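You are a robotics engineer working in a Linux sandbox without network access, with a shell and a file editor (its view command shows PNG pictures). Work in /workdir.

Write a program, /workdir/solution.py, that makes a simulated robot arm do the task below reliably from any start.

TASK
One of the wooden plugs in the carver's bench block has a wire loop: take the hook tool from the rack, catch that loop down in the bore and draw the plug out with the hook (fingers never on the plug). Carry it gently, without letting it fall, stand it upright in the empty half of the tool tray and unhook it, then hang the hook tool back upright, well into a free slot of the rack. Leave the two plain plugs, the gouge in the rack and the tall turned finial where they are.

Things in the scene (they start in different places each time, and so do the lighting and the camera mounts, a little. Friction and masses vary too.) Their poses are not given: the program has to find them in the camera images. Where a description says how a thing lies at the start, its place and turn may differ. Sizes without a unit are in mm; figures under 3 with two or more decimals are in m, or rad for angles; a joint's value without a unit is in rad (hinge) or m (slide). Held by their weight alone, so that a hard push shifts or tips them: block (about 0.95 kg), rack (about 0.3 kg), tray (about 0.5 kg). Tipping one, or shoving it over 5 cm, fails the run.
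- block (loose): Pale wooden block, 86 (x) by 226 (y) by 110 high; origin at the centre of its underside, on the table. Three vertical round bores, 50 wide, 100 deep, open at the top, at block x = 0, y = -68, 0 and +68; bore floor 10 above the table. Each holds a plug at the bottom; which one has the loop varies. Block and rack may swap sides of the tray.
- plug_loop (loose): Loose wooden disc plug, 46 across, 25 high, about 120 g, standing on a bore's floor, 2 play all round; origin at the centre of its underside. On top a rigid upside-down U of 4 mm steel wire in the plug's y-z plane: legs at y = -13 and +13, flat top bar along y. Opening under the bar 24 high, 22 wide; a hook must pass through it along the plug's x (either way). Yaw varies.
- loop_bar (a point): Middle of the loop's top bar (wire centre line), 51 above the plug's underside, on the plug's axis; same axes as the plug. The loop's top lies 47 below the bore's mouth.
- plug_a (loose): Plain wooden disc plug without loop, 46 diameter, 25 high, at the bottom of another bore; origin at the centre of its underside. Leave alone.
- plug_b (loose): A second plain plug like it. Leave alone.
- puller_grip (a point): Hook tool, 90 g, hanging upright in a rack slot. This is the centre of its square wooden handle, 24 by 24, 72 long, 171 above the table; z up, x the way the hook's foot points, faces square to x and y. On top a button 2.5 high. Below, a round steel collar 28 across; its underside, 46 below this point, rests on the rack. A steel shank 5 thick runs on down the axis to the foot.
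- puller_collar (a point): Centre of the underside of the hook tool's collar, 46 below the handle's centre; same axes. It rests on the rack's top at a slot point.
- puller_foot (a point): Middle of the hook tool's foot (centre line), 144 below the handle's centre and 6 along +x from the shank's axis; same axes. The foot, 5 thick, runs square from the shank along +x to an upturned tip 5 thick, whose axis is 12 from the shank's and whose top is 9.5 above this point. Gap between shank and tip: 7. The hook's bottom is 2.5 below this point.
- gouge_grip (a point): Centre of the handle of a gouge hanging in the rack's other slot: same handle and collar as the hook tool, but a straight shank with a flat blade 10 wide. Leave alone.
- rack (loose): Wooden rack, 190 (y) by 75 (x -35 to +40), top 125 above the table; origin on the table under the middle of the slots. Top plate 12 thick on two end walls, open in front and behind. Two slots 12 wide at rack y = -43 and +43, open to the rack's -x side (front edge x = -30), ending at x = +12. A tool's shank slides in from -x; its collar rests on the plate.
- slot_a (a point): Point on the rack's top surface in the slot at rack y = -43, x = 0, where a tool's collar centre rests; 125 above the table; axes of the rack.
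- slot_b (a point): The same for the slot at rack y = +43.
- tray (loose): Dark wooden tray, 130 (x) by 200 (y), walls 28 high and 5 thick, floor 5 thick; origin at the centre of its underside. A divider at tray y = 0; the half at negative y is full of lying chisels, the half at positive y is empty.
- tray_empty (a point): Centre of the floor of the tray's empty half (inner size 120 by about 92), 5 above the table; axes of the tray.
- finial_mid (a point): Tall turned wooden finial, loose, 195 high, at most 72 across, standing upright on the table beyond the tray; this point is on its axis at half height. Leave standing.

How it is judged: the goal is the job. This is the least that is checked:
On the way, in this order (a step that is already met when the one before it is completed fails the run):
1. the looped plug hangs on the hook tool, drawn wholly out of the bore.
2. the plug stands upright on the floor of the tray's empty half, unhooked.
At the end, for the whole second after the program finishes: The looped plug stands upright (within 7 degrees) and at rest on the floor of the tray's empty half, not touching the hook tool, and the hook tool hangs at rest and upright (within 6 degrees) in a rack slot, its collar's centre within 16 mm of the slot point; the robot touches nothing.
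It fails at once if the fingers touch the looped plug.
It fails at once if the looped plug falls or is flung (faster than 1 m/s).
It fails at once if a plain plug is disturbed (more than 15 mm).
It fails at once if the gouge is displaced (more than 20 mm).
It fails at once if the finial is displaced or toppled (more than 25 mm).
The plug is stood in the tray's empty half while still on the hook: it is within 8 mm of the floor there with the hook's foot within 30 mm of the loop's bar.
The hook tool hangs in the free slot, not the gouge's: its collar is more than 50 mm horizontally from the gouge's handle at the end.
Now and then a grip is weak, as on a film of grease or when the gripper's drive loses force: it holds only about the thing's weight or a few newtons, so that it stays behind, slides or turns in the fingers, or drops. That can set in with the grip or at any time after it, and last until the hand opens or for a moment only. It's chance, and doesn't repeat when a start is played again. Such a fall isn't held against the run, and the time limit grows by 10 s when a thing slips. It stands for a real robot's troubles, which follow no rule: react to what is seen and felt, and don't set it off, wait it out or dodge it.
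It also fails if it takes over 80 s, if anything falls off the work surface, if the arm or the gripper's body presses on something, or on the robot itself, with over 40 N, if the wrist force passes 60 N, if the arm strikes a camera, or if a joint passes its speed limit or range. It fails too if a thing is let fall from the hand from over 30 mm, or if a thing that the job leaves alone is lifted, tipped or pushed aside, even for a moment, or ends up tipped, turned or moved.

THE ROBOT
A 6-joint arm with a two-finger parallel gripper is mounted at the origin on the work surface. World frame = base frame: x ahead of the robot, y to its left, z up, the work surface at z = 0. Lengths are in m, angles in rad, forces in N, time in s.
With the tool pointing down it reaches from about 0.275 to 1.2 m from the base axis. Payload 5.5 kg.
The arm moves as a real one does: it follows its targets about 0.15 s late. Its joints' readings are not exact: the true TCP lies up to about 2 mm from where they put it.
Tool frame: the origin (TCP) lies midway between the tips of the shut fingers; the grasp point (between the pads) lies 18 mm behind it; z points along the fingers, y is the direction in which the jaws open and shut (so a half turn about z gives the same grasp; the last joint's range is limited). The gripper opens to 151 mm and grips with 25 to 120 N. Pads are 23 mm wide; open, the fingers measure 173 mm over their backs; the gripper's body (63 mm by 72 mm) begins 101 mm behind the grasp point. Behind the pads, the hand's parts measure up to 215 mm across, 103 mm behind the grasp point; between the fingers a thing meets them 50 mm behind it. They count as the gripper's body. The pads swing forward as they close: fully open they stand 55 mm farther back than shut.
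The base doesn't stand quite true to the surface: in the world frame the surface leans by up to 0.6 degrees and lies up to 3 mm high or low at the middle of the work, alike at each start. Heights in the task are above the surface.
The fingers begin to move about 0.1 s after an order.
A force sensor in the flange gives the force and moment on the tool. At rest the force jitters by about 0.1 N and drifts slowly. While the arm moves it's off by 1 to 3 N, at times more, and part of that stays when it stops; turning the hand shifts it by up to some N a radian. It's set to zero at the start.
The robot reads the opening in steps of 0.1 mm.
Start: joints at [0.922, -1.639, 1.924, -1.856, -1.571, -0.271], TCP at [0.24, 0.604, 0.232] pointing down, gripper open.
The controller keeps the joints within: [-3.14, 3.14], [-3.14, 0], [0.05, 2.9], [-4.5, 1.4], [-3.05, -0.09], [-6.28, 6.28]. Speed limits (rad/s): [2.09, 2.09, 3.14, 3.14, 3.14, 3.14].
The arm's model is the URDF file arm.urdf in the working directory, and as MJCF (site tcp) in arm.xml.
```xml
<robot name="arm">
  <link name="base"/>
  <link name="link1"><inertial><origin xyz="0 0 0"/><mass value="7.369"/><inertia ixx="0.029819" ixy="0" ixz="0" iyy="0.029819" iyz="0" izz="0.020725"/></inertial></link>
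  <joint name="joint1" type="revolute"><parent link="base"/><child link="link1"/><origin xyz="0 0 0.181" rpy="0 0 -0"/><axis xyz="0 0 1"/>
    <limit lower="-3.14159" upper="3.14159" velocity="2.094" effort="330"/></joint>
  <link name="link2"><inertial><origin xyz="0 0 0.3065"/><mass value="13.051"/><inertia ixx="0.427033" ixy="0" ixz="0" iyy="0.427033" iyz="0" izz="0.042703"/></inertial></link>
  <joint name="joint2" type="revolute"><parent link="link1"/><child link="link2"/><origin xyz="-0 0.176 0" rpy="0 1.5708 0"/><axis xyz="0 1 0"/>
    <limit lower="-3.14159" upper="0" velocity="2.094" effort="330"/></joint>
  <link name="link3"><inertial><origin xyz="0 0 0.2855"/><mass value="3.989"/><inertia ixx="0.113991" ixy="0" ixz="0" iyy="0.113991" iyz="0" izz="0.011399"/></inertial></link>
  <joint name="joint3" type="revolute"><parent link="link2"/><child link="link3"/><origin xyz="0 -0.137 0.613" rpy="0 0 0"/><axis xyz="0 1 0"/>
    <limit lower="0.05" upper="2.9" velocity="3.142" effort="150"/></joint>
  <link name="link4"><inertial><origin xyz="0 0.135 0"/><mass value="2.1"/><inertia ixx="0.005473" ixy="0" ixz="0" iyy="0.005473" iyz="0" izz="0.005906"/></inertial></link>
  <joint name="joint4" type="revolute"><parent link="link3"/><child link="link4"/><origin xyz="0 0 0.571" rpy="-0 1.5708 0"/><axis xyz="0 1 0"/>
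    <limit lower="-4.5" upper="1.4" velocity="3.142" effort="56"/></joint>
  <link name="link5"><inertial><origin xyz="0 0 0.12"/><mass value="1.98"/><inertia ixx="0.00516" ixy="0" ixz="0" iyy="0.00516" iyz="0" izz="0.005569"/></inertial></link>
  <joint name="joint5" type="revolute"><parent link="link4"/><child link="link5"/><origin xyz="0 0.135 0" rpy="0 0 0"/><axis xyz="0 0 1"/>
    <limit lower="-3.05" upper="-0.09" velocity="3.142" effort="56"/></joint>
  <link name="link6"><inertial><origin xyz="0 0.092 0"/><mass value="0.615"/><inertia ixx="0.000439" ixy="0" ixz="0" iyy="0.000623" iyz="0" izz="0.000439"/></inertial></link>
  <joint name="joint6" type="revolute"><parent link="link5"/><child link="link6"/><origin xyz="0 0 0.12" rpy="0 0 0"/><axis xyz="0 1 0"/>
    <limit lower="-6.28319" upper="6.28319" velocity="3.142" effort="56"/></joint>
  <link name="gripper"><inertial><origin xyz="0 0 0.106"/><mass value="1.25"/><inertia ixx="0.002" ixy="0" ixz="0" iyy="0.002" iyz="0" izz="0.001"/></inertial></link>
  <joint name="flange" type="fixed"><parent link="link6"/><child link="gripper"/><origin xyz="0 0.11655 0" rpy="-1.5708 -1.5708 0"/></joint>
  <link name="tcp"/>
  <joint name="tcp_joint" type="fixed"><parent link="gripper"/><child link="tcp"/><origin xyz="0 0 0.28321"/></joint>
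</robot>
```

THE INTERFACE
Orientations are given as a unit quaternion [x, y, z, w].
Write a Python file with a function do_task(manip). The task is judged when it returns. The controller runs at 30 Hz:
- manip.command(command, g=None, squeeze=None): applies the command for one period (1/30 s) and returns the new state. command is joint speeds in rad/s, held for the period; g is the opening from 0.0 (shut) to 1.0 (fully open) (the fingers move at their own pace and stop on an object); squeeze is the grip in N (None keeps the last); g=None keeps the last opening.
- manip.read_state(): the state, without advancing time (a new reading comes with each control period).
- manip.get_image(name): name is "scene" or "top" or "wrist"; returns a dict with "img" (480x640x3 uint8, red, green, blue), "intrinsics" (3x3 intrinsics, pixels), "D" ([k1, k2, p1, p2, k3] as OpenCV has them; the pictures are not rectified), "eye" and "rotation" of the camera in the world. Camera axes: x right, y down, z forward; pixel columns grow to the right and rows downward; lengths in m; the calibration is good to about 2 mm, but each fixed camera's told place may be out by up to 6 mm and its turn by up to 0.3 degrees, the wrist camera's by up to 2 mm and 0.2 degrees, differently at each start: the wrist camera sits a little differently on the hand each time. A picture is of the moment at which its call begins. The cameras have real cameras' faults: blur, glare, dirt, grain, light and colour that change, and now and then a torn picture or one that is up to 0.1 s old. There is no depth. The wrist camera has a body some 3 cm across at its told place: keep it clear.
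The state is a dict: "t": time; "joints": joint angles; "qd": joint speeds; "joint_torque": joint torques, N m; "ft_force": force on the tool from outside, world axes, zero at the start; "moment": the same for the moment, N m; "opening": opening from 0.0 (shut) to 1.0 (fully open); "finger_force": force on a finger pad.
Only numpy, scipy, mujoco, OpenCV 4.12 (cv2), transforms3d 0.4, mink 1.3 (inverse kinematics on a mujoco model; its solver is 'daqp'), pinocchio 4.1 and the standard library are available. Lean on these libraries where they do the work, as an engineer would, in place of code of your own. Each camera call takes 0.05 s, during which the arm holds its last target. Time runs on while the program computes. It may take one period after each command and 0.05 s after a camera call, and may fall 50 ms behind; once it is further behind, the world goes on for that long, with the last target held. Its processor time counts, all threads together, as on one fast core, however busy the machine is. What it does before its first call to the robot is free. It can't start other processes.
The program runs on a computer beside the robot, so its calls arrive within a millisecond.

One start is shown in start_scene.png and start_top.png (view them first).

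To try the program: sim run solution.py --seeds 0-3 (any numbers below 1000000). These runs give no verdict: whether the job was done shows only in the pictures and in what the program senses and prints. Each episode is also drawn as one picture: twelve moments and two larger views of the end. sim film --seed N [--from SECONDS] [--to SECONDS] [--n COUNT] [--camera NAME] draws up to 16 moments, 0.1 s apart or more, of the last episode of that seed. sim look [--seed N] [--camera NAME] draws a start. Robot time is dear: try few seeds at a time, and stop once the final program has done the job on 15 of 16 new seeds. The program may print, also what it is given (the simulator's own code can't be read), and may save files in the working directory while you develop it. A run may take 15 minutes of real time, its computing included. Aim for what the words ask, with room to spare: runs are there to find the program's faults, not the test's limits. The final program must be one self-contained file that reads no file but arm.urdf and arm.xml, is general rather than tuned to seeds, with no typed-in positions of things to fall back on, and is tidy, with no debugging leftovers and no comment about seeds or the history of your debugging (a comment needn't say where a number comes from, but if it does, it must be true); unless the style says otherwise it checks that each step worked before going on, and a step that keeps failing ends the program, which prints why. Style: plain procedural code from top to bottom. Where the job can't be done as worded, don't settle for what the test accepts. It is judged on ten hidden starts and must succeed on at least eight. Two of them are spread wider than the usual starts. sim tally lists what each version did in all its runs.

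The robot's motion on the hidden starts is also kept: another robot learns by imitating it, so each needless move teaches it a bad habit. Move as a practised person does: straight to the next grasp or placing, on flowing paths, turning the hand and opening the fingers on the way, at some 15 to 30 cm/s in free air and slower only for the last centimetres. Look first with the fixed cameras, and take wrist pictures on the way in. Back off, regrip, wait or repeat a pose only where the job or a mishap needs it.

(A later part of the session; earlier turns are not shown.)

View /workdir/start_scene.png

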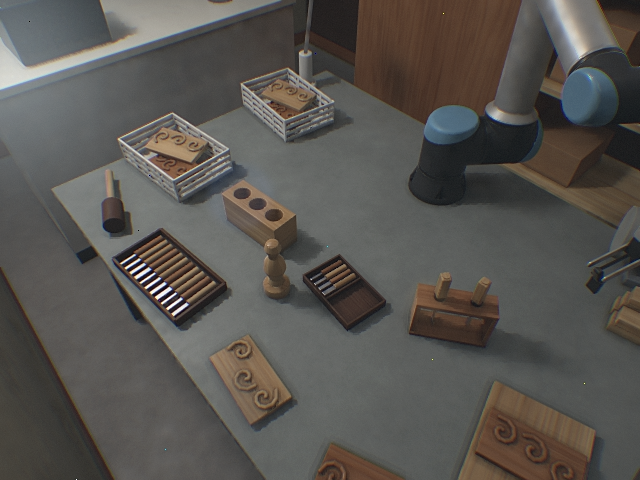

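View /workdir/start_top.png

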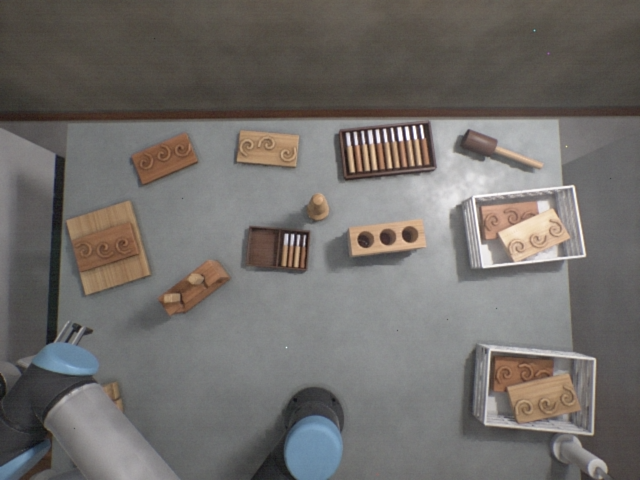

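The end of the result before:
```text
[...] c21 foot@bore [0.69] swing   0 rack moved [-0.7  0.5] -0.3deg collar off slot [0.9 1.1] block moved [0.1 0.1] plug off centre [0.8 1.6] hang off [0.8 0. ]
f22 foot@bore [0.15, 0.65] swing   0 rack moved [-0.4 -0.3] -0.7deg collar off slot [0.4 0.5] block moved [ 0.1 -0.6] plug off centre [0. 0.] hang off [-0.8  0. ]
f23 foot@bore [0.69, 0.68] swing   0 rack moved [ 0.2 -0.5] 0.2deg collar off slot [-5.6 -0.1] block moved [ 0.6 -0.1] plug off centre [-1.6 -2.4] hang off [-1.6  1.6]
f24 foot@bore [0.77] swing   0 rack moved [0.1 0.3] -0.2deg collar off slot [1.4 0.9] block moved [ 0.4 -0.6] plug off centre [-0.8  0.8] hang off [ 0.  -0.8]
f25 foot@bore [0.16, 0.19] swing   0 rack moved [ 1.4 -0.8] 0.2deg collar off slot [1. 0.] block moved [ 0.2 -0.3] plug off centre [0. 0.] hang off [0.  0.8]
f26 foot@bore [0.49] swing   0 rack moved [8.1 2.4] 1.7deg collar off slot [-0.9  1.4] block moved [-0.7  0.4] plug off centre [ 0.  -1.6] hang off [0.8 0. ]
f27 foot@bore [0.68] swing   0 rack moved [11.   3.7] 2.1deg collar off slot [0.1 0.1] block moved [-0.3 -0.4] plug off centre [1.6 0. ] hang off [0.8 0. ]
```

```bash
cd /workdir && cat -n solution.py | sed -n 1,450p
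```

```bash
cd /workdir && cat -n solution.py | sed -n 451,900p
```

```text
     1	"""Draw the looped plug out of the bench block with the hook tool and stand it in the tray.
     2	
     3	Things are found by matching the edges of their known shapes to the pictures: first in the two
     4	fixed cameras, then, exactly, in the wrist camera. The hook is measured in the same wrist pictures
     5	as the loop and the slot, so the errors of the camera's mount and of the joint readings cancel.
     6	
     7	A pose is [x, y, z, roll, pitch, yaw] in m and rad. Shapes are drawn in mm. The hand's frame lies
     8	at the TCP, with z up along the hand, x towards the wrist camera and y along the jaws' travel.
     9	"""
    10	import os
    11	
    12	import cv2
    13	import mink
    14	import mujoco
    15	import numpy as np
    16	from scipy.optimize import minimize
    17	from scipy.spatial.transform import Rotation
    18	
    19	cv2.setNumThreads(1)
    20	MM, DEG = 1e-3, np.pi / 180
    21	COORDINATES, UNITS = ('x', 'y', 'z', 'roll', 'pitch', 'yaw'), np.repeat([MM, DEG], 3)
    22	UP = np.array([0.0, 0.0, 1.0])
    23	TRIES = 3
    24	
    25	
    26	class JobFailed(Exception):
    27	    """A step kept failing; the message says why."""
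    28	
    29	
    30	# ---------------------------------------------------------------- poses
    31	
    32	def make_pose(position, yaw=0.0, pitch=0.0):
    33	    return np.r_[position, 0.0, pitch, yaw]
    34	
    35	
    36	def rotation(pose):
    37	    return Rotation.from_euler('xyz', pose[..., 3:]).as_matrix()
    38	
    39	
    40	def place(pose, points):
    41	    """Points given in mm in a thing's frame, in m in the frame that its pose is given in."""
    42	    return np.asarray(points) * MM @ rotation(pose).T + pose[:3]
    43	
    44	
    45	def shifted(pose, offset=(0, 0, 0), turn=0.0):
    46	    return pose + make_pose(offset, turn)
    47	
    48	
    49	def heading(yaw):
    50	    return np.array([np.cos(yaw), np.sin(yaw), 0.0])
    51	
    52	
    53	def nearest_turn(yaw, reference, period=2 * np.pi):
    54	    return yaw - period * np.round((yaw - reference) / period)
    55	
    56	
    57	# ---------------------------------------------------------------- shapes
    58	# An edge sample is a row [point, direction]. A shape has fixed 'edges', and 'rods', upright
    59	# 'prisms' and 'balls' whose outlines depend on the view; its 'solids' hide what lies behind them.
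    60	
    61	def line(start, end, gap):
    62	    start, span = np.array(start, float), np.subtract(end, start)
    63	    length = np.linalg.norm(span)
    64	    count = max(1, round(length / gap))
    65	    along = (np.arange(count)[:, None] + 0.5) / count
    66	    return np.c_[start + along * span, np.tile(span / length, (count, 1))]
    67	
    68	
    69	def rectangle(x0, x1, y0, y1, z, gap=6):
    70	    corners = [(x0, y0, z), (x1, y0, z), (x1, y1, z), (x0, y1, z)]
    71	    return np.vstack([line(corners[i - 1], corners[i], gap) for i in range(4)])
    72	
    73	
    74	def section(half_x, half_y, radius, gap=2):
    75	    """A rounded rectangle round the z axis, anticlockwise."""
    76	    angle = np.radians(np.arange(2.5, 365, 5))
    77	    x = radius * np.cos(angle) + (half_x - radius) * np.sign(np.cos(angle))
    78	    y = radius * np.sin(angle) + (half_y - radius) * np.sign(np.sin(angle))
    79	    run = np.r_[0, np.cumsum(np.hypot(np.diff(x), np.diff(y)))]
    80	    even = np.linspace(0, run[-1], round(run[-1] / gap), endpoint=False)
    81	    points = np.c_[np.interp(even, run, x), np.interp(even, run, y), 0 * even]
    82	    tangent = np.roll(points, -1, 0) - np.roll(points, 1, 0)
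    83	    return np.c_[points, tangent / np.linalg.norm(tangent, axis=1)[:, None]]
    84	
    85	
    86	def circle(centre, radius, gap=2):
    87	    return section(radius, radius, radius, gap) + np.r_[centre, 0, 0, 0]
    88	
    89	
    90	def boxes(solids, extra_edges):
    91	    edges = list(extra_edges)
    92	    for x0, x1, y0, y1, z0, z1 in solids:
    93	        edges += [rectangle(x0, x1, y0, y1, z) for z in (z0, z1)]
    94	        edges += [line((x, y, z0), (x, y, z1), 6) for x in (x0, x1) for y in (y0, y1)]
    95	    return {'edges': np.vstack(edges), 'solids': solids}
    96	
    97	
    98	BORES = (-68, 0, 68)
    99	BORE_RADIUS, BORE_FLOOR, BLOCK_TOP = 25, 10, 110
   100	SLOTS = (-43, 43)
   101	RACK_TOP = 125
   102	TRAY_TOP = 28
   103	TRAY_EMPTY = (0, 48.5, 5)
   104	PLUG_TOP, BAR = 25, 51          # above the plug's underside
   105	COLLAR, GRIP, FOOT = (0, 0, 0), (0, 0, 46), (6, 0, -98)     # points of the hook tool
   106	
   107	BLOCK = boxes([(-43, 43, -113, 113, 0, BLOCK_TOP)],
   108	              [circle((0, y, BLOCK_TOP), BORE_RADIUS, 4) for y in BORES])
   109	RACK = boxes([(-30, 35, -95, 95, 113, RACK_TOP), (-30, 35, -95, -84.5, 8, 113),
   110	              (-30, 35, 84.5, 95, 8, 113), (-35, 40, -95, 95, 0, 8)],
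   111	             [line((-30, y + side, RACK_TOP), (12, y + side, RACK_TOP), 6)
   112	              for y in SLOTS for side in (-6, 6)])
   113	TRAY = boxes([(-65, 65, -100, 100, 0, TRAY_TOP)], [line((-60, 0, TRAY_TOP), (60, 0, TRAY_TOP), 6)])
   114	TRAY_WALLS = boxes([(-65, 65, -100, 100, 0, TRAY_TOP)],
   115	                   [rectangle(-60, 60, y0, y1, TRAY_TOP) for y0, y1 in ((-95, -2), (2, 95))])
   116	FINIAL = {'balls': [(17, 36), (92, 30), (173, 22)]}
   117	HANDLE = {'prisms': [(section(12, 12, 4.5), 12.3, 80), (section(13.5, 13.5, 13.5), 0, 11),
   118	                     (section(9.3, 9.3, 9.3), 81.5, 85)],
   119	          'solids': [(-10.8, 10.8, -10.8, 10.8, 9, 82)]}
   120	SHANK = {'rods': [(line((0, 0, -50), (0, 0, -68), 1), 2.5)]}
   121	LOWER_SHANK = {'rods': [(line((0, 0, -72), (0, 0, -95), 1), 2.5)]}
   122	BLADE = {'edges': np.vstack([line((0, y, -72), (0, y, -95), 1) for y in (-5, 5)])}
   123	CROOK = {'rods': [(line((3, 0, -98), (13, 0, -98), 1), 2.5), (line((12, 0, -98), (12, 0, -90), 1), 2.5)]}
   124	FOOT_SIDES = [{'edges': line((4, y, -98), (13, y, -98), 0.5)} for y in (-2.5, 2.5)]
   125	HOOK_TOOL = {**HANDLE, 'rods': [(line((0, 0, -45), (0, 0, -98), 2), 2.5)] + CROOK['rods']}
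   126	LOOP = {'rods': [(line((0, -13, BAR), (0, 13, BAR), 1), 2)]
   127	        + [(line((0, y, BAR), (0, y, 35), 2), 2) for y in (-13, 13)]}
   128	PLUG_RIM = {'edges': circle((0, 0, PLUG_TOP), 23, 3)}
   129	
   130	
   131	# ---------------------------------------------------------------- pictures
   132	
   133	def edge_field(image, blur):
   134	    """Per pixel, the cosine and sine of twice the edge normal's angle, scaled from 0 for mere grain
   135	    to 1 for a clear edge; and the edge's contrast as a multiple of the grain."""
   136	    smooth = cv2.GaussianBlur(np.sqrt(image.astype(np.float32) + 4), (0, 0), blur)
   137	    light_and_hue = cv2.transform(smooth, np.float32([[0.33, 0.34, 0.33], [0.8, 0, -0.8]]))
   138	    gx, gy = cv2.Sobel(light_and_hue, -1, 1, 0), cv2.Sobel(light_and_hue, -1, 0, 1)
   139	    xx, yy, xy = (cv2.transform(term, np.float32([[1, 1]])) for term in (gx * gx, gy * gy, gx * gy))
   140	    grain = max(8 * np.median((xx + yy)[::4, ::4]), 1.0)
   141	    energy = xx + yy + grain
   142	    return cv2.merge([(xx - yy) / energy, 2 * xy / energy]), np.sqrt(energy / grain)
   143	
   144	
   145	def make_view(shots):
   146	    """An undistorted view from one picture, or from the median of three, which outvotes a bad one.
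   147	    Its 'edges' give scores from 0 to 1; its 'sharp_edges' peak more narrowly, for exact fits."""
   148	    shot, image = shots[-1], shots[-1]['img']
   149	    if len(shots) == 3:
   150	        first, second = shots[0]['img'], shots[1]['img']
   151	        image = np.maximum(np.minimum(first, second), np.minimum(np.maximum(first, second), image))
   152	    lens = np.array(shot['intrinsics'], float)
   153	    image = cv2.undistort(image, lens, np.array(shot['D'], float))
   154	    edges, contrast = edge_field(image, 0.9)
   155	    return {'image': image, 'edges': edges, 'sharp_edges': edges * np.sqrt(contrast)[..., None], 'lens': lens,
   156	            'eye': np.array(shot['eye'], float), 'axes': Rotation.from_quat(shot['rotation']).as_matrix()}
   157	
   158	
   159	def camera_matrix(view):
   160	    return view['lens'] @ np.c_[view['axes'].T, -view['axes'].T @ view['eye']]
   161	
   162	
   163	def project(view, points):
   164	    rays = (points - view['eye']) @ view['axes'] @ view['lens'].T
   165	    return rays[..., :2] / rays[..., 2:]
   166	
   167	
   168	def outline(view, shape, pose):
   169	    """The shape's edge samples seen in the view, and the weights that pick their edge direction."""
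   170	    eye = (view['eye'] - pose[:3]) @ rotation(pose) / MM
   171	    parts = [shape.get('edges', np.zeros((0, 6)))]
   172	    for axis, radius in shape.get('rods', ()):
   173	        side = np.cross(axis[:, 3:], eye - axis[:, :3])
   174	        side *= radius / np.linalg.norm(side, axis=1)[:, None]
   175	        parts += [axis + np.c_[sign * side, 0 * side] for sign in (-1, 1)]
   176	    for rim, z0, z1 in shape.get('prisms', ()):
   177	        sight = eye - rim[:, :3]
   178	        facing = np.cross(sight, rim[:, 3:])[:, 2] > 0
   179	        bearing = np.cross(sight, eye)[:, 2] / (sight[:, :2] @ eye[:2])
   180	        parts += [rim + np.r_[0, 0, z1, 0, 0, 0], rim[facing] + np.r_[0, 0, z0, 0, 0, 0]]
   181	        parts += [line((x, y, z0), (x, y, z1), 3) for x, y in rim[[bearing.argmin(), bearing.argmax()], :2]]
   182	    for z, radius in shape.get('balls', ()):
   183	        square_on = Rotation.align_vectors([eye - z * UP], [UP])[0]
   184	        rim = circle((0, 0, 0), radius, 8)
   185	        parts.append(np.c_[square_on.apply(rim[:, :3]) + z * UP, square_on.apply(rim[:, 3:])])
   186	    edges = np.vstack(parts)
   187	    for solid in shape.get('solids', ()):
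   188	        walls = np.reshape(solid, (3, 2)).T + [[0.3], [-0.3]]
   189	        hits = (walls[:, None] - edges[:, :3]) / (eye - edges[:, :3])
   190	        enter, leave = hits.min(0).max(1), hits.max(0).min(1)
   191	        edges = edges[(enter >= leave) | (leave <= 0)]
   192	    points = edges[:, :3]
   193	    run = project(view, place(pose, points + edges[:, 3:])) - project(view, place(pose, points))
   194	    angle, length = 2 * np.arctan2(run[:, 1], run[:, 0]), np.linalg.norm(run, axis=1)
   195	    weights = -np.c_[np.cos(angle), np.sin(angle)] * (length / length.sum())[:, None]
   196	    return np.c_[points * MM, np.ones(len(points))].T.astype(np.float32), weights.astype(np.float32)
   197	
   198	
   199	def match(view, seen, poses, field='edges'):
   200	    """For each pose, the mean strength of the picture's edges along the outline."""
   201	    points, weights = seen
   202	    poses = np.atleast_2d(poses)
   203	    camera = camera_matrix(view)
   204	    maps = camera[:, :3] @ np.concatenate([rotation(poses), poses[:, :3, None]], 2)
   205	    maps[:, :, 3] += camera[:, 3]
   206	    scores = []
   207	    for first in range(0, len(maps), 64):
   208	        rays = maps[first:first + 64].astype(np.float32) @ points
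   209	        values = cv2.remap(view[field], rays[:, 0] / rays[:, 2], rays[:, 1] / rays[:, 2], cv2.INTER_LINEAR)
   210	        scores.append(values.reshape(len(rays), -1) @ weights.ravel())
   211	    return np.concatenate(scores)
   212	
   213	
   214	def grid(pose, **spans):
   215	    """Poses round this one; each named coordinate has a (reach, step) in mm or degrees."""
   216	    axes = [np.zeros(1)] * 6
   217	    for name, (reach, step) in spans.items():
   218	        count = round(reach / step)
   219	        axes[COORDINATES.index(name)] = np.arange(-count, count + 1) * step
   220	    return pose + np.stack(np.meshgrid(*axes, indexing='ij'), -1).reshape(-1, 6) * UNITS
   221	
   222	
   223	def best_of(view, shape, poses):
   224	    """The best of some poses that are turned much alike, and its score."""
   225	    seen = outline(view, shape, poses.mean(0))
   226	    pose = poses[match(view, seen, poses, 'sharp_edges').argmax()]
   227	    return pose, match(view, seen, pose)[0]
   228	
   229	
   230	def best_turn(view, shape, pose, turns, **spans):
   231	    """The best pose in a grid that is searched at each of the turns (degrees), and its score."""
   232	    return max((best_of(view, shape, grid(shifted(pose, turn=turn * DEG), **spans)) for turn in turns),
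   233	               key=lambda result: result[1])
   234	
   235	
   236	def fit(view, shape, pose, **spans):
   237	    """Search a grid round the pose, then polish the named coordinates. Returns pose and score."""
   238	    pose, _ = best_of(view, shape, grid(pose, **spans))
   239	    seen = outline(view, shape, pose)
   240	    free = np.array([np.diag(UNITS)[COORDINATES.index(name)] * step for name, (_, step) in spans.items()])
   241	    simplex = np.vstack([np.zeros(len(free)), np.eye(len(free)) / 2])
   242	    result = minimize(lambda x: -match(view, seen, pose + x @ free, 'sharp_edges')[0], simplex[0],
   243	                      method='Nelder-Mead', bounds=[(-2, 2)] * len(free),
   244	                      options={'initial_simplex': simplex, 'xatol': 0.04, 'fatol': 1.0, 'maxfev': 120})
   245	    pose = pose + result.x @ free
   246	    return pose, match(view, seen, pose)[0]
   247	
   248	
   249	# ---------------------------------------------------------------- the fixed cameras
   250	
   251	CELL = 0.004
   252	PLAN_CORNER, PLAN_SIZE, PLAN_BORDER = np.array([0.12, -0.72]), (230, 360), 32
   253	
   254	
   255	def top_face_candidates(views, shape, height, taken):
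   256	    """Poses at which the shape's top face best fits both views, each laid flat at that height."""
   257	    edges = shape['edges'][shape['edges'][:, 2] == height][::2]
   258	    yaws = np.radians(np.arange(-90, 90, 5))
   259	    width, depth = np.subtract(PLAN_SIZE, 2 * PLAN_BORDER)
   260	    to_world = np.array([[CELL, 0, PLAN_CORNER[0]], [0, CELL, PLAN_CORNER[1]], [0, 0, height * MM], [0, 0, 1]])
   261	    total = np.zeros((len(yaws), depth, width), np.float32)
   262	    for view in views:
   263	        plan = cv2.warpPerspective(view['image'], camera_matrix(view) @ to_world, PLAN_SIZE,
   264	                                   flags=cv2.INTER_LINEAR | cv2.WARP_INVERSE_MAP, borderMode=cv2.BORDER_REPLICATE)
   265	        field = edge_field(plan, 0.8)[0]
   266	        along = [cv2.transform(field, -np.float32([[np.cos(2 * a), np.sin(2 * a)]])) for a in yaws]
   267	        for layer, yaw in zip(total, yaws):
   268	            cells = np.rint(place(make_pose([0, 0, 0], yaw), edges[:, :3]) / CELL).astype(int) + PLAN_BORDER
   269	            ways = np.rint((np.arctan2(edges[:, 4], edges[:, 3]) + yaw - yaws[0]) / (yaws[1] - yaws[0]))
   270	            votes = np.zeros_like(layer)
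   271	            for (i, j, _), way in zip(cells, ways.astype(int) % len(yaws)):
   272	                votes += along[way][j:j + depth, i:i + width]
   273	            layer += cv2.dilate(votes, np.ones((3, 3)))
   274	    best = total.max(0)
   275	    places = PLAN_CORNER + (np.dstack(np.meshgrid(np.arange(width), np.arange(depth))) + PLAN_BORDER) * CELL
   276	    for other in taken:
   277	        best[np.linalg.norm(places - other[:2], axis=2) < 0.09] = 0
   278	    candidates = []
   279	    for _ in range(4):
   280	        j, i = np.unravel_index(best.argmax(), best.shape)
   281	        candidates.append(make_pose([*places[j, i], 0], yaws[total[:, j, i].argmax()]))
   282	        best[np.linalg.norm(places - places[j, i], axis=2) < 0.02] = 0
   283	    return candidates
   284	
   285	
   286	def locate(views, shape, height, taken):
   287	    """The best candidate when the whole shape is matched, letting each camera be a little out."""
   288	    results = []
   289	    for pose in top_face_candidates(views, shape, height, taken):
   290	        poses = grid(pose, x=(12, 3), y=(12, 3), yaw=(2.5, 2.5))
   291	        scores = [match(view, outline(view, shape, pose), poses) for view in views]
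   292	        results.append((np.mean([poses[s.argmax()] for s in scores], 0), np.mean([s.max() for s in scores])))
   293	    return max(results, key=lambda result: result[1])
   294	
   295	
   296	def locate_finial(views, tray, taken):
   297	    """The finial, searched for beyond the tray and away from the things already found."""
   298	    centre = make_pose(tray[:3] + [0.22, 0, 0])
   299	    poses = grid(centre, x=(200, 4), y=(320, 4))
   300	    rows = len(np.unique(poses[:, 0]))
   301	    scores = sum(cv2.dilate(match(view, outline(view, FINIAL, centre), poses).reshape(rows, -1),
   302	                            np.ones((3, 3))) for view in views).ravel() / len(views)
   303	    for other in taken:
   304	        scores[np.linalg.norm(poses[:, :2] - other[:2], axis=1) < 0.07] = 0
   305	    return poses[scores.argmax()], scores.max()
   306	
   307	
   308	def turn_to_empty_half(view, tray):
   309	    """Of the tray's two turns, the one that has the plainer half at positive y."""
   310	    floor = np.array([(x, y, 12) for x in range(-40, 41, 4) for y in range(22, 76, 3)])
   311	    turns = [tray, shifted(tray, turn=np.pi)]
   312	    pixels = [project(view, place(turn, floor)).astype(np.float32)[None] for turn in turns]
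   313	    spread = [cv2.remap(view['image'], where, None, cv2.INTER_LINEAR)[0].std(0).sum() for where in pixels]
   314	    return turns[np.argmin(spread)]
   315	
   316	
   317	# ---------------------------------------------------------------- the wrist camera
   318	
   319	def find_handle(view, rack, slot):
   320	    """The pose of the tool that hangs in the slot, up to a quarter turn, and the score."""
   321	    seat = make_pose(place(rack, (0, slot, RACK_TOP)), rack[5])
   322	    pose, _ = best_turn(view, HANDLE, seat, np.arange(-45, 45, 7.5), x=(7, 1), y=(7, 1))
   323	    return fit(view, HANDLE, pose, x=(0, 1), y=(0, 1), yaw=(0, 4))
   324	
   325	
   326	def hook_evidence(view, handle):
   327	    """How much better a thin shank than a wide blade fits the tool's lower end."""
   328	    bearing = np.arctan2(*(view['eye'] - handle[:3])[1::-1])
   329	    facing = make_pose(handle[:3], nearest_turn(handle[5], bearing, np.pi / 2))
   330	    across = make_pose(heading(bearing + np.pi / 2) * MM)
   331	    pose, _ = best_of(view, SHANK, facing + np.outer(np.linspace(-3, 3, 25), across))
   332	    poses = pose + np.outer(np.linspace(-0.5, 0.5, 5), across)
   333	    return best_of(view, LOWER_SHANK, poses)[1] - best_of(view, BLADE, poses)[1]
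   334	
   335	
   336	def turn_to_foot(view, handle, rack):
   337	    """The handle's quarter turn that puts x along the hook's foot, or else straight against it:
   338	    from behind the rack these two look alike. Where it is doubtful, the foot lies along the slot."""
   339	    poses = [make_pose(handle[:3], nearest_turn(handle[5] + quarter, rack[5], np.pi)) for quarter in (0, np.pi / 2)]
   340	    scores = [best_of(view, CROOK, grid(pose, x=(1.5, 0.5), y=(1.5, 0.5)))[1] + 1.5 * np.cos(pose[5] - rack[5])
   341	              for pose in poses]
   342	    return poses[np.argmax(scores)]
   343	
   344	
   345	def find_loop(view, block, bore):
   346	    """The pose of a looped plug in this bore, up to a half turn, and the score."""
   347	    centre = make_pose(place(block, (0, bore, BORE_FLOOR)))
   348	    pose, _ = best_turn(view, LOOP, centre, np.arange(0, 180, 10), x=(2, 1), y=(2, 1))
   349	    return fit(view, LOOP, pose, x=(0, 0.5), y=(0, 0.5), yaw=(0, 5))
   350	
   351	
   352	def find_rim(view, plug, reach):
   353	    """The plug's pose by the rim of its top, within the reach (mm) of this one, and the score."""
   354	    return best_of(view, PLUG_RIM, grid(plug, x=(reach, 0.8), y=(reach, 0.8)))
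   355	
   356	
   357	def foot_score(view, held):
   358	    """How clearly both sides of the hook's foot are seen where this in-hand pose has them."""
   359	    poses = grid(held, x=(3, 0.3))
   360	    return np.minimum(*[match(view, outline(view, side, held), poses) for side in FOOT_SIDES]).max()
   361	
   362	
   363	def slipped_poses(held, slides, turns):
   364	    """In-hand poses after the tool has slid down (mm) and turned (degrees) between the pads."""
   365	    slide, turn = (values.ravel() for values in np.meshgrid(slides, turns))
   366	    poses = held + np.outer(turn * DEG, [0, 0, 0, 1, 0, 0])
   367	    pads = PAD_BACK * UP
   368	    from_pads = (held[:3] - pads) @ rotation(held) - np.outer(slide * MM, UP)
   369	    poses[:, :3] = pads + np.einsum('nij,nj->ni', rotation(poses), from_pads)
   370	    return poses
   371	
   372	
   373	def track_tool(view, shape, held):
   374	    """The tool's pose in the hand, which is `held` itself unless another fits clearly better, and the score."""
   375	    pose, _ = best_of(view, shape, slipped_poses(held, np.arange(-36, 50, 2), np.arange(-36, 37, 1.5)))
   376	    pose, score = best_of(view, shape, slipped_poses(pose, np.arange(-3, 3.1, 0.5), np.arange(-2, 2.1, 0.25)))
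   377	    old, new = match(view, outline(view, shape, held), np.array([held, pose]), 'sharp_edges')
   378	    return (held if old > 0.84 * new else pose), score
   379	
   380	
   381	# ---------------------------------------------------------------- the arm
   382	
   383	PERIOD = 1 / 30
   384	JOINT_SPEEDS = 0.8 * np.array([2.09, 2.09, 3.14, 3.14, 3.14, 3.14])
   385	FREE, CARRY, NEAR, CAREFUL, SLOW = 0.27, 0.2, 0.12, 0.06, 0.035     # m/s
   386	TURN_RATE, TILT_RATE = 1.5, 0.8                                     # rad/s
   387	BUMP = 10.0                                                         # N
   388	STROKE, AJAR, PAD_BACK = 0.151, 0.048, 0.018                        # m
   389	COLLAR_IN_HAND = PAD_BACK - GRIP[2] * MM
   390	SQUEEZE, HARD_SQUEEZE = 32.0, 90.0                                  # N
   391	FLIP = np.diag([1.0, -1.0, -1.0])       # between the hand's frame and the model's tool frame
   392	KINEMATICS = mink.Configuration(
   393	    mujoco.MjModel.from_xml_path(os.path.join(os.path.dirname(os.path.abspath(__file__)), 'arm.xml')))
   394	REACH = mink.FrameTask('tcp', 'site', position_cost=1.0, orientation_cost=1.0)
   395	
   396	
   397	def hand_pose(joints, near_yaw=0.0):
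   398	    KINEMATICS.update(joints)
   399	    frame = KINEMATICS.get_transform_frame_to_world('tcp', 'site').as_matrix()
   400	    _, pitch, yaw = Rotation.from_matrix(frame[:3, :3] @ FLIP).as_euler('xyz')
   401	    return make_pose(frame[:3, 3], nearest_turn(yaw, near_yaw), pitch)
   402	
   403	
   404	def start_arm(manip):
   405	    """What is kept about the arm. 'pose' is the goal of its last move and 'tail' that move's last,
   406	    slowing steps, still to be made; 'held' is the tool's pose in the hand."""
   407	    state = manip.read_state()
   408	    return {'manip': manip, 'state': state, 'joints': np.array(state['joints']), 'pose': hand_pose(state['joints']),
   409	            'tail': np.zeros((0, 6)), 'usual_force': np.array(state['ft_force']), 'opening': STROKE,
   410	            'squeeze': SQUEEZE, 'held': None}
   411	
   412	
   413	def step(arm, pose):
   414	    """One control period towards the hand pose."""
   415	    KINEMATICS.update(arm['joints'])
   416	    REACH.set_target(mink.SE3.from_rotation_and_translation(mink.SO3.from_matrix(rotation(pose) @ FLIP), pose[:3]))
   417	    for _ in range(3):
   418	        KINEMATICS.integrate_inplace(mink.solve_ik(KINEMATICS, [REACH], 1.0, 'daqp', 1e-9), 1.0)
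   419	    speeds = (KINEMATICS.q - arm['joints']) / PERIOD
   420	    speeds /= max(1.0, np.max(np.abs(speeds) / JOINT_SPEEDS))
   421	    arm['usual_force'] = 0.88 * arm['usual_force'] + 0.12 * arm['state']['ft_force']
   422	    arm['state'] = arm['manip'].command(speeds, arm['opening'] / STROKE, arm['squeeze'])
   423	    arm['joints'] = arm['joints'] + speeds * PERIOD
   424	
   425	
   426	def finger_gap(arm):
   427	    return arm['state']['opening'] * STROKE
   428	
   429	
   430	def grip_is_weak(arm):
   431	    return arm['state']['finger_force'] < 0.7 * SQUEEZE
   432	
   433	
   434	def give_way(arm, push, yaw):
   435	    """Stop where the arm is, and yield a little to the push."""
   436	    arm['pose'] = shifted(hand_pose(arm['state']['joints'], yaw), 0.003 * push / np.linalg.norm(push))
   437	    arm['tail'] = np.zeros((0, 6))
   438	    for _ in range(9):
   439	        step(arm, arm['pose'])
   440	    arm['usual_force'] = arm['state']['ft_force']
   441	
   442	
   443	def follow(arm, path, heed_grip=False):
   444	    """Step through the poses, squeezing harder if the grip weakens. Returns False if the arm was
   445	    stopped short: at once by a bump or, with `heed_grip`, smoothly by a weakening grip."""
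   446	    for index, pose in enumerate(path):
   447	        was_weak = grip_is_weak(arm)
   448	        step(arm, pose)
   449	        if arm['held'] is not None and finger_gap(arm) < 0.015:
   450	            raise JobFailed('the hook tool has dropped out of the hand')
```

```text
   451	        push = arm['state']['ft_force'] - arm['usual_force']
   452	        if np.linalg.norm(push) > BUMP:
   453	            give_way(arm, push, pose[5])
   454	            return False
   455	        if arm['held'] is not None and grip_is_weak(arm):
   456	            arm['squeeze'] = HARD_SQUEEZE
   457	            if heed_grip and index and not was_weak:
   458	                arm['tail'] = pose + np.outer(np.cumsum(np.linspace(0.9, 0, 8)), pose - path[index - 1])
   459	                arm['pose'] = arm['tail'][-1]
   460	                return False
   461	    return True
   462	
   463	
   464	def move(arm, legs, ramp=0.3, heed_grip=False):
   465	    """Pass through the legs, each (pose, speed), rounding the start and the corners over `ramp`
   466	    seconds. The slowing at the end is left to blend into the next move, or for `settle`."""
   467	    poses, times = [arm['pose']], [0.0]
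   468	    for pose, speed in legs:
   469	        change = np.abs(pose - poses[-1])
   470	        times.append(times[-1] + max(np.linalg.norm(change[:3]) / speed, change[4] / TILT_RATE,
   471	                                     change[5] / TURN_RATE, 1e-6))
   472	        poses.append(pose)
   473	    window = np.hanning(round(ramp / PERIOD) + 1)[1:-1]
   474	    count = int(np.ceil(times[-1] / PERIOD))
   475	    ticks = np.arange(2 - len(window), count + max(len(window), len(arm['tail'])) + 1) * PERIOD
   476	    path = np.column_stack([np.convolve(np.interp(ticks, times, column), window / window.sum(), 'valid')
   477	                            for column in np.transpose(poses)])
   478	    path[:len(arm['tail'])] += arm['tail'] - arm['pose']
   479	    arm['pose'], arm['tail'] = poses[-1], path[count:]
   480	    return follow(arm, path[:count], heed_grip)
   481	
   482	
   483	def travel(arm, legs, ramp=0.3):
   484	    """A move through free air."""
   485	    if not move(arm, legs, ramp):
   486	        raise JobFailed('the hand bumped into something where the way should be free')
   487	
   488	
   489	def settle(arm):
   490	    """Finish the last move and let the arm catch up with its target."""
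   491	    tail, arm['tail'] = arm['tail'], np.zeros((0, 6))
   492	    follow(arm, tail)
   493	    for _ in range(15):
   494	        if np.abs(arm['state']['joints'] - arm['joints']).max() < 0.0012:
   495	            return
   496	        follow(arm, [arm['pose']])
   497	
   498	
   499	def open_fingers(arm, gap):
   500	    arm['opening'], arm['held'] = gap, None
   501	    for _ in range(30):
   502	        step(arm, arm['pose'])
   503	        if finger_gap(arm) > gap - 0.004:
   504	            return
   505	    raise JobFailed('the fingers do not open')
   506	
   507	
   508	def close_fingers(arm):
   509	    """Close on the handle. True if the fingers have stopped on its flats and press on them."""
   510	    arm['opening'] = 0.0
   511	    for _ in range(24):
   512	        step(arm, arm['pose'])
   513	        if not grip_is_weak(arm) and 0.018 < finger_gap(arm) < 0.029:
   514	            step(arm, arm['pose'])
   515	            return True
   516	    return False
   517	
   518	
   519	def glance(arm, count=1):
   520	    """A wrist view without stopping."""
   521	    return make_view([arm['manip'].get_image('wrist') for _ in range(count)])
   522	
   523	
   524	def look(arm):
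   525	    """A wrist view at rest."""
   526	    settle(arm)
   527	    return glance(arm, 3)
   528	
   529	
   530	def in_hand(arm, view):
   531	    """The same view, with the camera placed in the hand's frame."""
   532	    return {**view, **arm['mount']}
   533	
   534	
   535	def tool_slipped(arm, view, shape=HOOK_TOOL):
   536	    """Whether the tool has moved in the fingers. If the view suggests so, further pictures decide,
   537	    and the tool's pose in the hand is brought up to date."""
   538	    held, score = track_tool(in_hand(arm, view), shape, arm['held'])
   539	    if held is not arm['held'] or score < 0.35:
   540	        held, score = track_tool(in_hand(arm, glance(arm, 3)), shape, arm['held'])
   541	    if score < 0.25:
   542	        raise JobFailed('the hook tool is not to be seen in the hand')
   543	    if held is arm['held']:
   544	        return False
   545	    print('The tool has slipped: its foot moved %.0f mm.'
   546	          % (np.linalg.norm(place(held, FOOT) - place(arm['held'], FOOT)) / MM))
   547	    arm['held'] = held
   548	    return True
   549	
   550	
   551	def update_grip(arm, view):
   552	    if tool_slipped(arm, view):
   553	        arm['squeeze'] = HARD_SQUEEZE
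   554	
   555	
   556	def sits_well(held):
   557	    """Whether the tool is high and upright enough in the fingers, and turned right, to work with."""
   558	    return held[2] > COLLAR_IN_HAND - 0.018 and abs(held[3]) < 10 * DEG and abs(np.sin(held[5])) > 0.7
   559	
   560	
   561	def tool_yaw(arm):
   562	    return arm['pose'][5] + arm['held'][5]
   563	
   564	
   565	def hand_at(held, point, target, yaw):
   566	    """The hand pose that holds the tool upright at this yaw, with its `point` at the target."""
   567	    pose = make_pose([0, 0, 0], yaw - held[5], -held[3] * np.sin(held[5]))
   568	    return shifted(pose, target - rotation(pose) @ place(held, point))
   569	
   570	
   571	EXTENTS = {'block': (43, 113, BLOCK_TOP), 'rack': (35, 95, RACK_TOP), 'tray': (65, 100, TRAY_TOP),
   572	           'finial': (36, 36, 195), 'gouge': (14, 14, 85), 'plug': (15, 15, BAR)}
   573	HEADROOM, FINGERS_RADIUS = 0.022, 0.065
   574	
   575	
   576	def taut_over(scene, track, hang, radius):
   577	    """The track, raised like a taut string over whatever is in the way of the fingers or of the load,
   578	    which has this radius and hangs this far below the TCP."""
   579	    needed = track[:, 2].copy()
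   580	    for name in EXTENTS.keys() & scene.keys():
   581	        half_size, top = np.array(EXTENTS[name][:2]) * MM, scene[name][2] + EXTENTS[name][2] * MM
   582	        local = np.abs((track - scene[name][:3]) @ rotation(scene[name]))[:, :2]
   583	        gap = np.linalg.norm(np.maximum(local - half_size, 0), axis=1)
   584	        for reach, below in ((radius, hang), (FINGERS_RADIUS, 0.0)):
   585	            needed = np.maximum(needed, (gap < reach) * (top + HEADROOM + below))
   586	    run = np.r_[0, np.cumsum(np.linalg.norm(np.diff(track[:, :2], axis=0), axis=1) + 1e-6)]
   587	    corners = [0]
   588	    while corners[-1] < len(track) - 1:
   589	        at = corners[-1]
   590	        slopes = (needed[at + 1:] - needed[at]) / (run[at + 1:] - run[at])
   591	        corners.append(at + 1 + np.flatnonzero(slopes > slopes.max() - 1e-4)[-1])
   592	    return np.vstack([track[0], np.c_[track[:, :2], np.interp(run, run[corners], needed[corners])], track[-1]])
   593	
   594	
   595	def route(arm, scene, goal, laden):
   596	    """Legs of the shortest clear way to the goal, straight or bowed sideways, turning on the way."""
   597	    start, span = arm['pose'], goal - arm['pose']
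   598	    hang = np.linalg.norm(place(arm['held'], FOOT))
   599	    load = (hang + HANG * MM, 0.04) if laden else (hang, 0.03)
   600	    share = np.linspace(0, 1, 61)[:, None]
   601	    side = heading(np.arctan2(span[1], span[0]) + np.pi / 2)
   602	    bows = [0 * share] + [size * share ** a * (1 - share) ** (3 - a) for a in (1, 2) for size in (-0.6, -0.3, 0.3, 0.6)]
   603	    tracks = [start[:3] + share * span[:3] + bow * side for bow in bows]
   604	    tracks = tracks[:1] + [track for track in tracks[1:] if np.linalg.norm(track[:, :2], axis=1).min() > 0.32]
   605	    ways = [taut_over(scene, track, *load) for track in tracks]
   606	    runs = [np.cumsum(np.linalg.norm(np.diff(way, axis=0), axis=1) + 1e-9) for way in ways]
   607	    best = np.argmin([run[-1] for run in runs])
   608	    return [(np.r_[point, start[3:] + span[3:] * done], CARRY if laden else FREE)
   609	            for point, done in zip(ways[best][1:], runs[best] / runs[best][-1])]
   610	
   611	
   612	def carry(arm, scene, point, target, yaw, laden=False):
   613	    """Bring the tool's `point` to the target, gently if laden with the plug. If the grip is felt to
   614	    weaken on the way, see how the tool now hangs and find the way anew."""
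   615	    for _ in range(TRIES):
   616	        legs = route(arm, scene, hand_at(arm['held'], point, target, yaw), laden)
   617	        if move(arm, legs, 0.8 if laden else 0.4, heed_grip=True):
   618	            return
   619	        update_grip(arm, look(arm))
   620	    raise JobFailed('the hook tool keeps slipping or bumping on the way')
   621	
   622	
   623	# ---------------------------------------------------------------- the job
   624	
   625	HANG, THREAD, REST = 46.5, 33.5, 28     # the foot above the plug's underside: lifting it, passing
   626	                                        # through the loop, lying on the plug
   627	SLOT_FRONT = (-70, 45)                  # the collar's rack x and height above the plate, out of the slot
   628	BESIDE_LOOP = 0.0135                    # from a bore's axis to midway between the loop's wire and the wall
   629	
   630	
   631	def survey(arm):
   632	    """The block, tray, rack and finial, roughly, from the fixed cameras."""
   633	    for _ in range(TRIES):
   634	        views = [make_view([arm['manip'].get_image(name) for _ in range(3)]) for name in ('top', 'scene')]
   635	        block, block_score = locate(views, BLOCK, BLOCK_TOP, [])
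   636	        tray, tray_score = locate(views, TRAY, TRAY_TOP, [block])
   637	        rack, rack_score = locate(views, RACK, RACK_TOP, [block, tray])
   638	        finial, finial_score = locate_finial(views, tray, [block, tray, rack])
   639	        if min(block_score, tray_score, rack_score) > 0.4 and finial_score > 0.2:
   640	            return {'block': block, 'tray': turn_to_empty_half(views[0], tray), 'rack': rack, 'finial': finial}
   641	    raise JobFailed('the block, tray, rack and finial are not all to be seen by the fixed cameras')
   642	
   643	
   644	def rack_viewpoints(scene):
   645	    """Hand poses for looking in under the rack's plate from behind, those clear of the finial first."""
   646	    rack, ranked = scene['rack'], []
   647	    for swing in np.radians([0, 15, -15, 30, -30]):
   648	        way = heading(rack[5] + swing)
   649	        eye = rack[:3] + 0.3 * way + 0.32 * UP
   650	        sight = np.vstack([np.linspace(place(rack, (0, y, 25)), eye, 40)[:25] for y in SLOTS])
   651	        clear = np.linalg.norm(sight[:, :2] - scene['finial'][:2], axis=1).min()
   652	        ranked.append((min(clear, 0.045), make_pose(rack[:3] + 0.085 * way + 0.215 * UP, rack[5] + swing, 0.75)))
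   653	    return [pose for _, pose in sorted(ranked, key=lambda entry: -entry[0])]
   654	
   655	
   656	def find_hook(arm, scene):
   657	    """Look under the rack's plate to tell the hook tool from the gouge."""
   658	    for pose in rack_viewpoints(scene)[:TRIES]:
   659	        travel(arm, [(pose, FREE)], 0.6)
   660	        view = look(arm)
   661	        hand = hand_pose(arm['state']['joints'])
   662	        arm['mount'] = {'eye': (view['eye'] - hand[:3]) @ rotation(hand), 'axes': rotation(hand).T @ view['axes']}
   663	        rack, rack_score = fit(view, RACK, scene['rack'], x=(18, 2), y=(18, 2), z=(0, 3), yaw=(4, 2))
   664	        handles, scores = zip(*[find_handle(view, rack, slot) for slot in SLOTS])
   665	        evidence = [hook_evidence(view, handle) for handle in handles]
   666	        which = np.argmax(evidence)
   667	        if min(rack_score, scores[which]) > 0.4 and evidence[which] > max(0.1, evidence[1 - which] + 0.3):
   668	            scene.update(rack=rack, slot=SLOTS[which], gouge=handles[1 - which],
   669	                         hook=turn_to_foot(view, handles[which], rack))
   670	            return
   671	    raise JobFailed('the hook tool cannot be told from the gouge')
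   672	
   673	
   674	def refit_rack(scene, view):
   675	    """Place the rack as it is seen from where the hand is now. Its height stays the one at which
   676	    the tool was grasped, so that the collar is put back just where it lay."""
   677	    rack, score = fit(view, RACK, scene['rack'], x=(7, 1), y=(7, 1), yaw=(0, 0.5))
   678	    if score > 0.25:
   679	        scene['rack'] = rack
   680	
   681	
   682	def levelled(scene, pose):
   683	    """The surface is nearly level, so half of a thing's height above the rack is taken for error."""
   684	    return shifted(pose, (scene['rack'][2] - pose[2]) / 2 * UP)
   685	
   686	
   687	def slot_point(scene, x, rise):
   688	    return place(scene['rack'], (x, scene['slot'], RACK_TOP + rise))
   689	
   690	
   691	def collar_at(arm, scene, x, rise):
   692	    """The hand pose with the collar in line with the slot, at this rack x and height above the plate."""
   693	    return hand_at(arm['held'], COLLAR, slot_point(scene, x, rise), tool_yaw(arm))
   694	
   695	
   696	def take_hook(arm, scene):
   697	    """Grasp the handle with the foot pointing along the jaws' travel, and slide the tool out."""
   698	    for attempt in range(TRIES + 1):
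   699	        hook = scene['hook']
   700	        scene['grasp_yaw'] = nearest_turn(hook[5] + np.pi / 2, arm['pose'][5], np.pi)
   701	        grasp = make_pose(place(hook, GRIP) - PAD_BACK * UP, scene['grasp_yaw'])
   702	        arm['opening'] = AJAR
   703	        from_above = [] if attempt else [(shifted(grasp, 0.085 * UP), FREE), (shifted(grasp, 0.015 * UP), 0.15)]
   704	        travel(arm, from_above + [(grasp, CAREFUL)], 0.4)
   705	        settle(arm)
   706	        gripped = close_fingers(arm)
   707	        view = glance(arm, 3)
   708	        refit_rack(scene, view)
   709	        view = in_hand(arm, view)
   710	        held = make_pose(COLLAR_IN_HAND * UP, nearest_turn(hook[5] - grasp[5], 0))
   711	        held, _ = best_turn(view, HANDLE, held, np.arange(-18, 19, 6), x=(8, 1), y=(4, 1))
   712	        arm['held'], score = fit(view, HANDLE, held, x=(0, 0.5), y=(0, 0.5), yaw=(0, 3))
   713	        if score > 0.3:
   714	            scene['hook'] = make_pose(hook[:3], tool_yaw(arm))
   715	        if gripped and score > 0.3:
   716	            x = (hook[:3] - scene['rack'][:3]) @ heading(scene['rack'][5]) / MM
   717	            travel(arm, [(collar_at(arm, scene, x, 35), 0.08)])
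   718	            if not (tool_slipped(arm, glance(arm), HANDLE) or grip_is_weak(arm)):
   719	                travel(arm, [(collar_at(arm, scene, *SLOT_FRONT), NEAR)])
   720	                return
   721	            tool_slipped(arm, look(arm), HANDLE)
   722	            move(arm, [(collar_at(arm, scene, x, 0.5), CAREFUL)])
   723	            settle(arm)
   724	        print('The grip on the handle does not hold; gripping again.')
   725	        open_fingers(arm, AJAR)
   726	        arm['squeeze'] = SQUEEZE
   727	    raise JobFailed('the hook tool cannot be lifted from the rack')
   728	
   729	
   730	def foot_is_seen(arm, view):
   731	    """Whether the foot is seen along the jaws' travel. If it points the other way, the tool's pose is put right."""
   732	    view, held = in_hand(arm, view), arm['held']
   733	    reverse = np.r_[held[:3], -held[3], 0.0, nearest_turn(held[5] + np.pi, 0)]
   734	    ahead, behind = foot_score(view, held), foot_score(view, reverse)
   735	    if behind > max(0.3, ahead + 0.2):
   736	        arm['held'] = reverse
   737	    return ahead > 0.15 or behind > 0.35
   738	
   739	
   740	def find_plug(arm, scene):
   741	    """Look down the bores for the loop. Returns the plug's pose, or None if the tool must be gripped anew."""
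   742	    foot_missed = 0
   743	    for attempt in range(TRIES):
   744	        yaw = arm['pose'][5] + (np.pi / 4 if attempt else 0.0)
   745	        above = place(scene['block'], (0, 0, BLOCK_TOP + 27)) - 0.072 * heading(yaw)
   746	        carry(arm, scene, FOOT, above, yaw + arm['held'][5])
   747	        view = look(arm)
   748	        update_grip(arm, view)
   749	        foot_seen = foot_is_seen(arm, view)
   750	        foot_missed += not foot_seen
   751	        if foot_missed == 2:
   752	            print('The foot does not point along the jaws.')
   753	            arm['held'] = make_pose(arm['held'][:3], 0.0)
   754	        if not sits_well(arm['held']):
   755	            return None
   756	        block, block_score = fit(view, BLOCK, scene['block'], x=(18, 2), y=(18, 2), z=(0, 3), yaw=(4, 2))
   757	        plugs, scores = zip(*[find_loop(view, block, bore) for bore in BORES])
   758	        second, first = np.argsort(scores)[-2:]
   759	        if foot_seen and block_score > 0.4 and scores[first] > max(0.4, scores[second] + 0.12):
   760	            scene.update(block=block, bore=BORES[first])
   761	            return plugs[first]
   762	    raise JobFailed('no loop is to be seen in the bores')
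   763	
   764	
   765	def regrip_on_plug(arm, plug, yaw):
   766	    """Rest the hook on the standing plug, which pushes a weakly held tool back up, then open the
   767	    fingers just long enough to take a new grip."""
   768	    print('The grip is weak; resting the hook on the plug and gripping again.')
   769	    tool_slipped(arm, look(arm))
   770	    foot, pushed_back = place(plug, REST * UP), shifted(arm['held'], (COLLAR_IN_HAND - arm['held'][2]) * UP)
   771	    move(arm, [(hand_at(arm['held'], FOOT, foot, yaw), CAREFUL), (hand_at(pushed_back, FOOT, foot, yaw), SLOW)])
   772	    tool_slipped(arm, look(arm))
   773	    held = arm['held']
   774	    open_fingers(arm, 0.03)
   775	    arm['squeeze'] = SQUEEZE
   776	    close_fingers(arm)
   777	    arm['held'], score = fit(in_hand(arm, glance(arm, 3)), HANDLE, held, x=(12, 1), y=(0, 1), roll=(7, 0.5))
   778	    if score < 0.3:
   779	        raise JobFailed('the hook tool was lost while gripping it again')
   780	
   781	
   782	def plug_hangs(arm, view, over_bore=False):
   783	    """Whether the plug is seen on the hook. Over a bore, whose mouth is like its rim, the loop decides."""
   784	    view = in_hand(arm, view)
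   785	    plug, score = find_rim(view, np.r_[place(arm['held'], FOOT - HANG * UP), arm['held'][3:]], 7)
   786	    if over_bore:
   787	        return best_turn(view, LOOP, plug, np.arange(-30, 31, 10), x=(2.4, 0.8), y=(2.4, 0.8))[1] > 0.42
   788	    return score > 0.45
   789	
   790	
   791	def aim_at_loop(arm, scene, plug):
   792	    """Turn the hook square to the loop just over the bore, and measure the plug again from there.
   793	    Returns its pose, with x the way the foot points, or None if the hook cannot go down."""
   794	    yaw = nearest_turn(plug[5], tool_yaw(arm), np.pi)
   795	    over = place(scene['block'], (0, scene['bore'], BLOCK_TOP + 20)) - BESIDE_LOOP * heading(yaw)
   796	    travel(arm, [(hand_at(arm['held'], FOOT, over, yaw), 0.15)], 0.4)
   797	    view = look(arm)
   798	    update_grip(arm, view)
   799	    foot_is_seen(arm, view)
   800	    scene['block'], _ = fit(view, BLOCK, scene['block'], x=(6, 2), y=(6, 2), yaw=(0, 1))
   801	    plug, score = find_loop(view, scene['block'], scene['bore'])
   802	    if score < 0.35 or np.cos(tool_yaw(arm) - yaw) < 0 or not sits_well(arm['held']):
   803	        return None
   804	    floor = place(levelled(scene, scene['block']), (0, scene['bore'], BORE_FLOOR))
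   805	    return make_pose([*plug[:2], floor[2]], nearest_turn(plug[5], yaw, np.pi))
   806	
   807	
   808	def draw_plug(arm, scene, plug):
   809	    """Lower the hook beside the loop, pass it under the bar and lift. True if the plug has come."""
   810	    yaw, under, mouth = plug[5], plug[:3], BLOCK_TOP - BORE_FLOOR
   811	    centre = np.r_[place(scene['block'], (0, scene['bore'], 0))[:2], under[2]]
   812	    beside = (under + centre) / 2 - BESIDE_LOOP * heading(yaw)
   813	
   814	    def foot_at(point, height):
   815	        return hand_at(arm['held'], FOOT, point + height * MM * UP, yaw)
   816	
   817	    if move(arm, [(foot_at(beside, mouth + 8), CAREFUL), (foot_at(beside, THREAD + 7), CAREFUL),
   818	                  (foot_at(beside, THREAD), SLOW), (foot_at(under, THREAD), SLOW)]):
   819	        for _ in range(TRIES):
   820	            if not move(arm, [(foot_at(under, HANG), SLOW), (foot_at(centre, HANG + 20), CAREFUL)]):
   821	                break
   822	            if tool_slipped(arm, glance(arm)) or grip_is_weak(arm):
   823	                regrip_on_plug(arm, plug, yaw)
   824	                continue
   825	            if not move(arm, [(foot_at(centre, HANG + mouth + 24), NEAR)]):
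   826	                break
   827	            view = glance(arm)
   828	            update_grip(arm, view)
   829	            if plug_hangs(arm, view, over_bore=True) or find_loop(look(arm), scene['block'], scene['bore'])[1] < 0.5:
   830	                return True
   831	            print('The hook has missed the loop.')
   832	            return False
   833	        move(arm, [(foot_at(under, THREAD), CAREFUL)])
   834	    print('The hook has met resistance in the bore; backing out.')
   835	    out = foot_at(beside, mouth + 27)
   836	    move(arm, [(np.r_[out[:2], arm['pose'][2], out[3:]], SLOW)])
   837	    travel(arm, [(out, CAREFUL)])
   838	    return False
   839	
   840	
   841	def stand_plug(arm, scene):
   842	    """Carry the plug to the tray, stand it there and unhook it. False if it is not on the hook."""
   843	    yaw = tool_yaw(arm)
   844	    carry(arm, scene, FOOT, place(scene['tray'], TRAY_EMPTY + (HANG + 47) * UP), yaw, laden=True)
   845	    view = look(arm)
   846	    update_grip(arm, view)
   847	    if not (plug_hangs(arm, view) or plug_hangs(arm, look(arm))):
   848	        print('The plug is not on the hook.')
   849	        return False
   850	    scene['tray'], score = fit(view, TRAY_WALLS, scene['tray'], x=(18, 2), y=(18, 2), z=(0, 2), yaw=(4, 2))
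   851	    if score < 0.3:
   852	        raise JobFailed('the tray is not where it was seen')
   853	    plug = make_pose(place(levelled(scene, scene['tray']), TRAY_EMPTY), yaw)
   854	
   855	    def foot_at(x, height):
   856	        return hand_at(arm['held'], FOOT, place(plug, (x, 0, height)), yaw)
   857	
   858	    for attempt in range(TRIES):
   859	        height, back = THREAD - 2 * attempt, 21 + 4 * attempt
   860	        move(arm, [(foot_at(0, HANG + 10), NEAR), (foot_at(0, height), SLOW)])
   861	        if grip_is_weak(arm):
   862	            regrip_on_plug(arm, plug, yaw)
   863	            move(arm, [(foot_at(0, height), SLOW)])
   864	        out = foot_at(-back, BAR + 24)
   865	        move(arm, [(np.r_[out[:2], arm['pose'][2], out[3:]], 0.05), (out, 0.08)])
   866	        if find_rim(glance(arm), plug, 8)[1] > 0.45 or find_rim(look(arm), plug, 12)[1] > 0.45:
   867	            scene['plug'] = plug
   868	            return True
   869	        view = look(arm)
   870	        update_grip(arm, view)
   871	        if not plug_hangs(arm, view):
   872	            raise JobFailed('the plug is not standing where it was put in the tray')
   873	    raise JobFailed('the plug does not come off the hook')
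   874	
   875	
   876	def hang_hook(arm, scene):
   877	    """Slide the tool into its slot, let it go, rise clear and see that it hangs there."""
   878	    yaw = scene['grasp_yaw'] + arm['held'][5]
   879	    carry(arm, scene, COLLAR, slot_point(scene, *SLOT_FRONT), yaw)
   880	    view = look(arm)
   881	    refit_rack(scene, view)
   882	    update_grip(arm, view)
   883	    arm['held'], _ = fit(in_hand(arm, view), HOOK_TOOL, arm['held'], x=(3, 0.5), roll=(2, 0.25))
   884	    travel(arm, [(collar_at(arm, scene, -50, 34), NEAR), (collar_at(arm, scene, 0, 12), 0.09)])
   885	    move(arm, [(collar_at(arm, scene, 0, 0.5), SLOW)])
   886	    settle(arm)
   887	    open_fingers(arm, AJAR)
   888	    arm['squeeze'] = SQUEEZE
   889	    travel(arm, [(make_pose(slot_point(scene, 0, 105), arm['pose'][5]), 0.18)], 0.4)
   890	    handle, score = find_handle(look(arm), scene['rack'], scene['slot'])
   891	    if score < 0.35:
   892	        raise JobFailed('the hook tool is not hanging in its slot')
   893	    scene['hook'] = make_pose(handle[:3], nearest_turn(handle[5], yaw, np.pi / 2))
   894	
   895	
   896	def do_task(manip):
   897	    arm = start_arm(manip)
   898	    try:
   899	        scene = survey(arm)
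   900	        find_hook(arm, scene)
```

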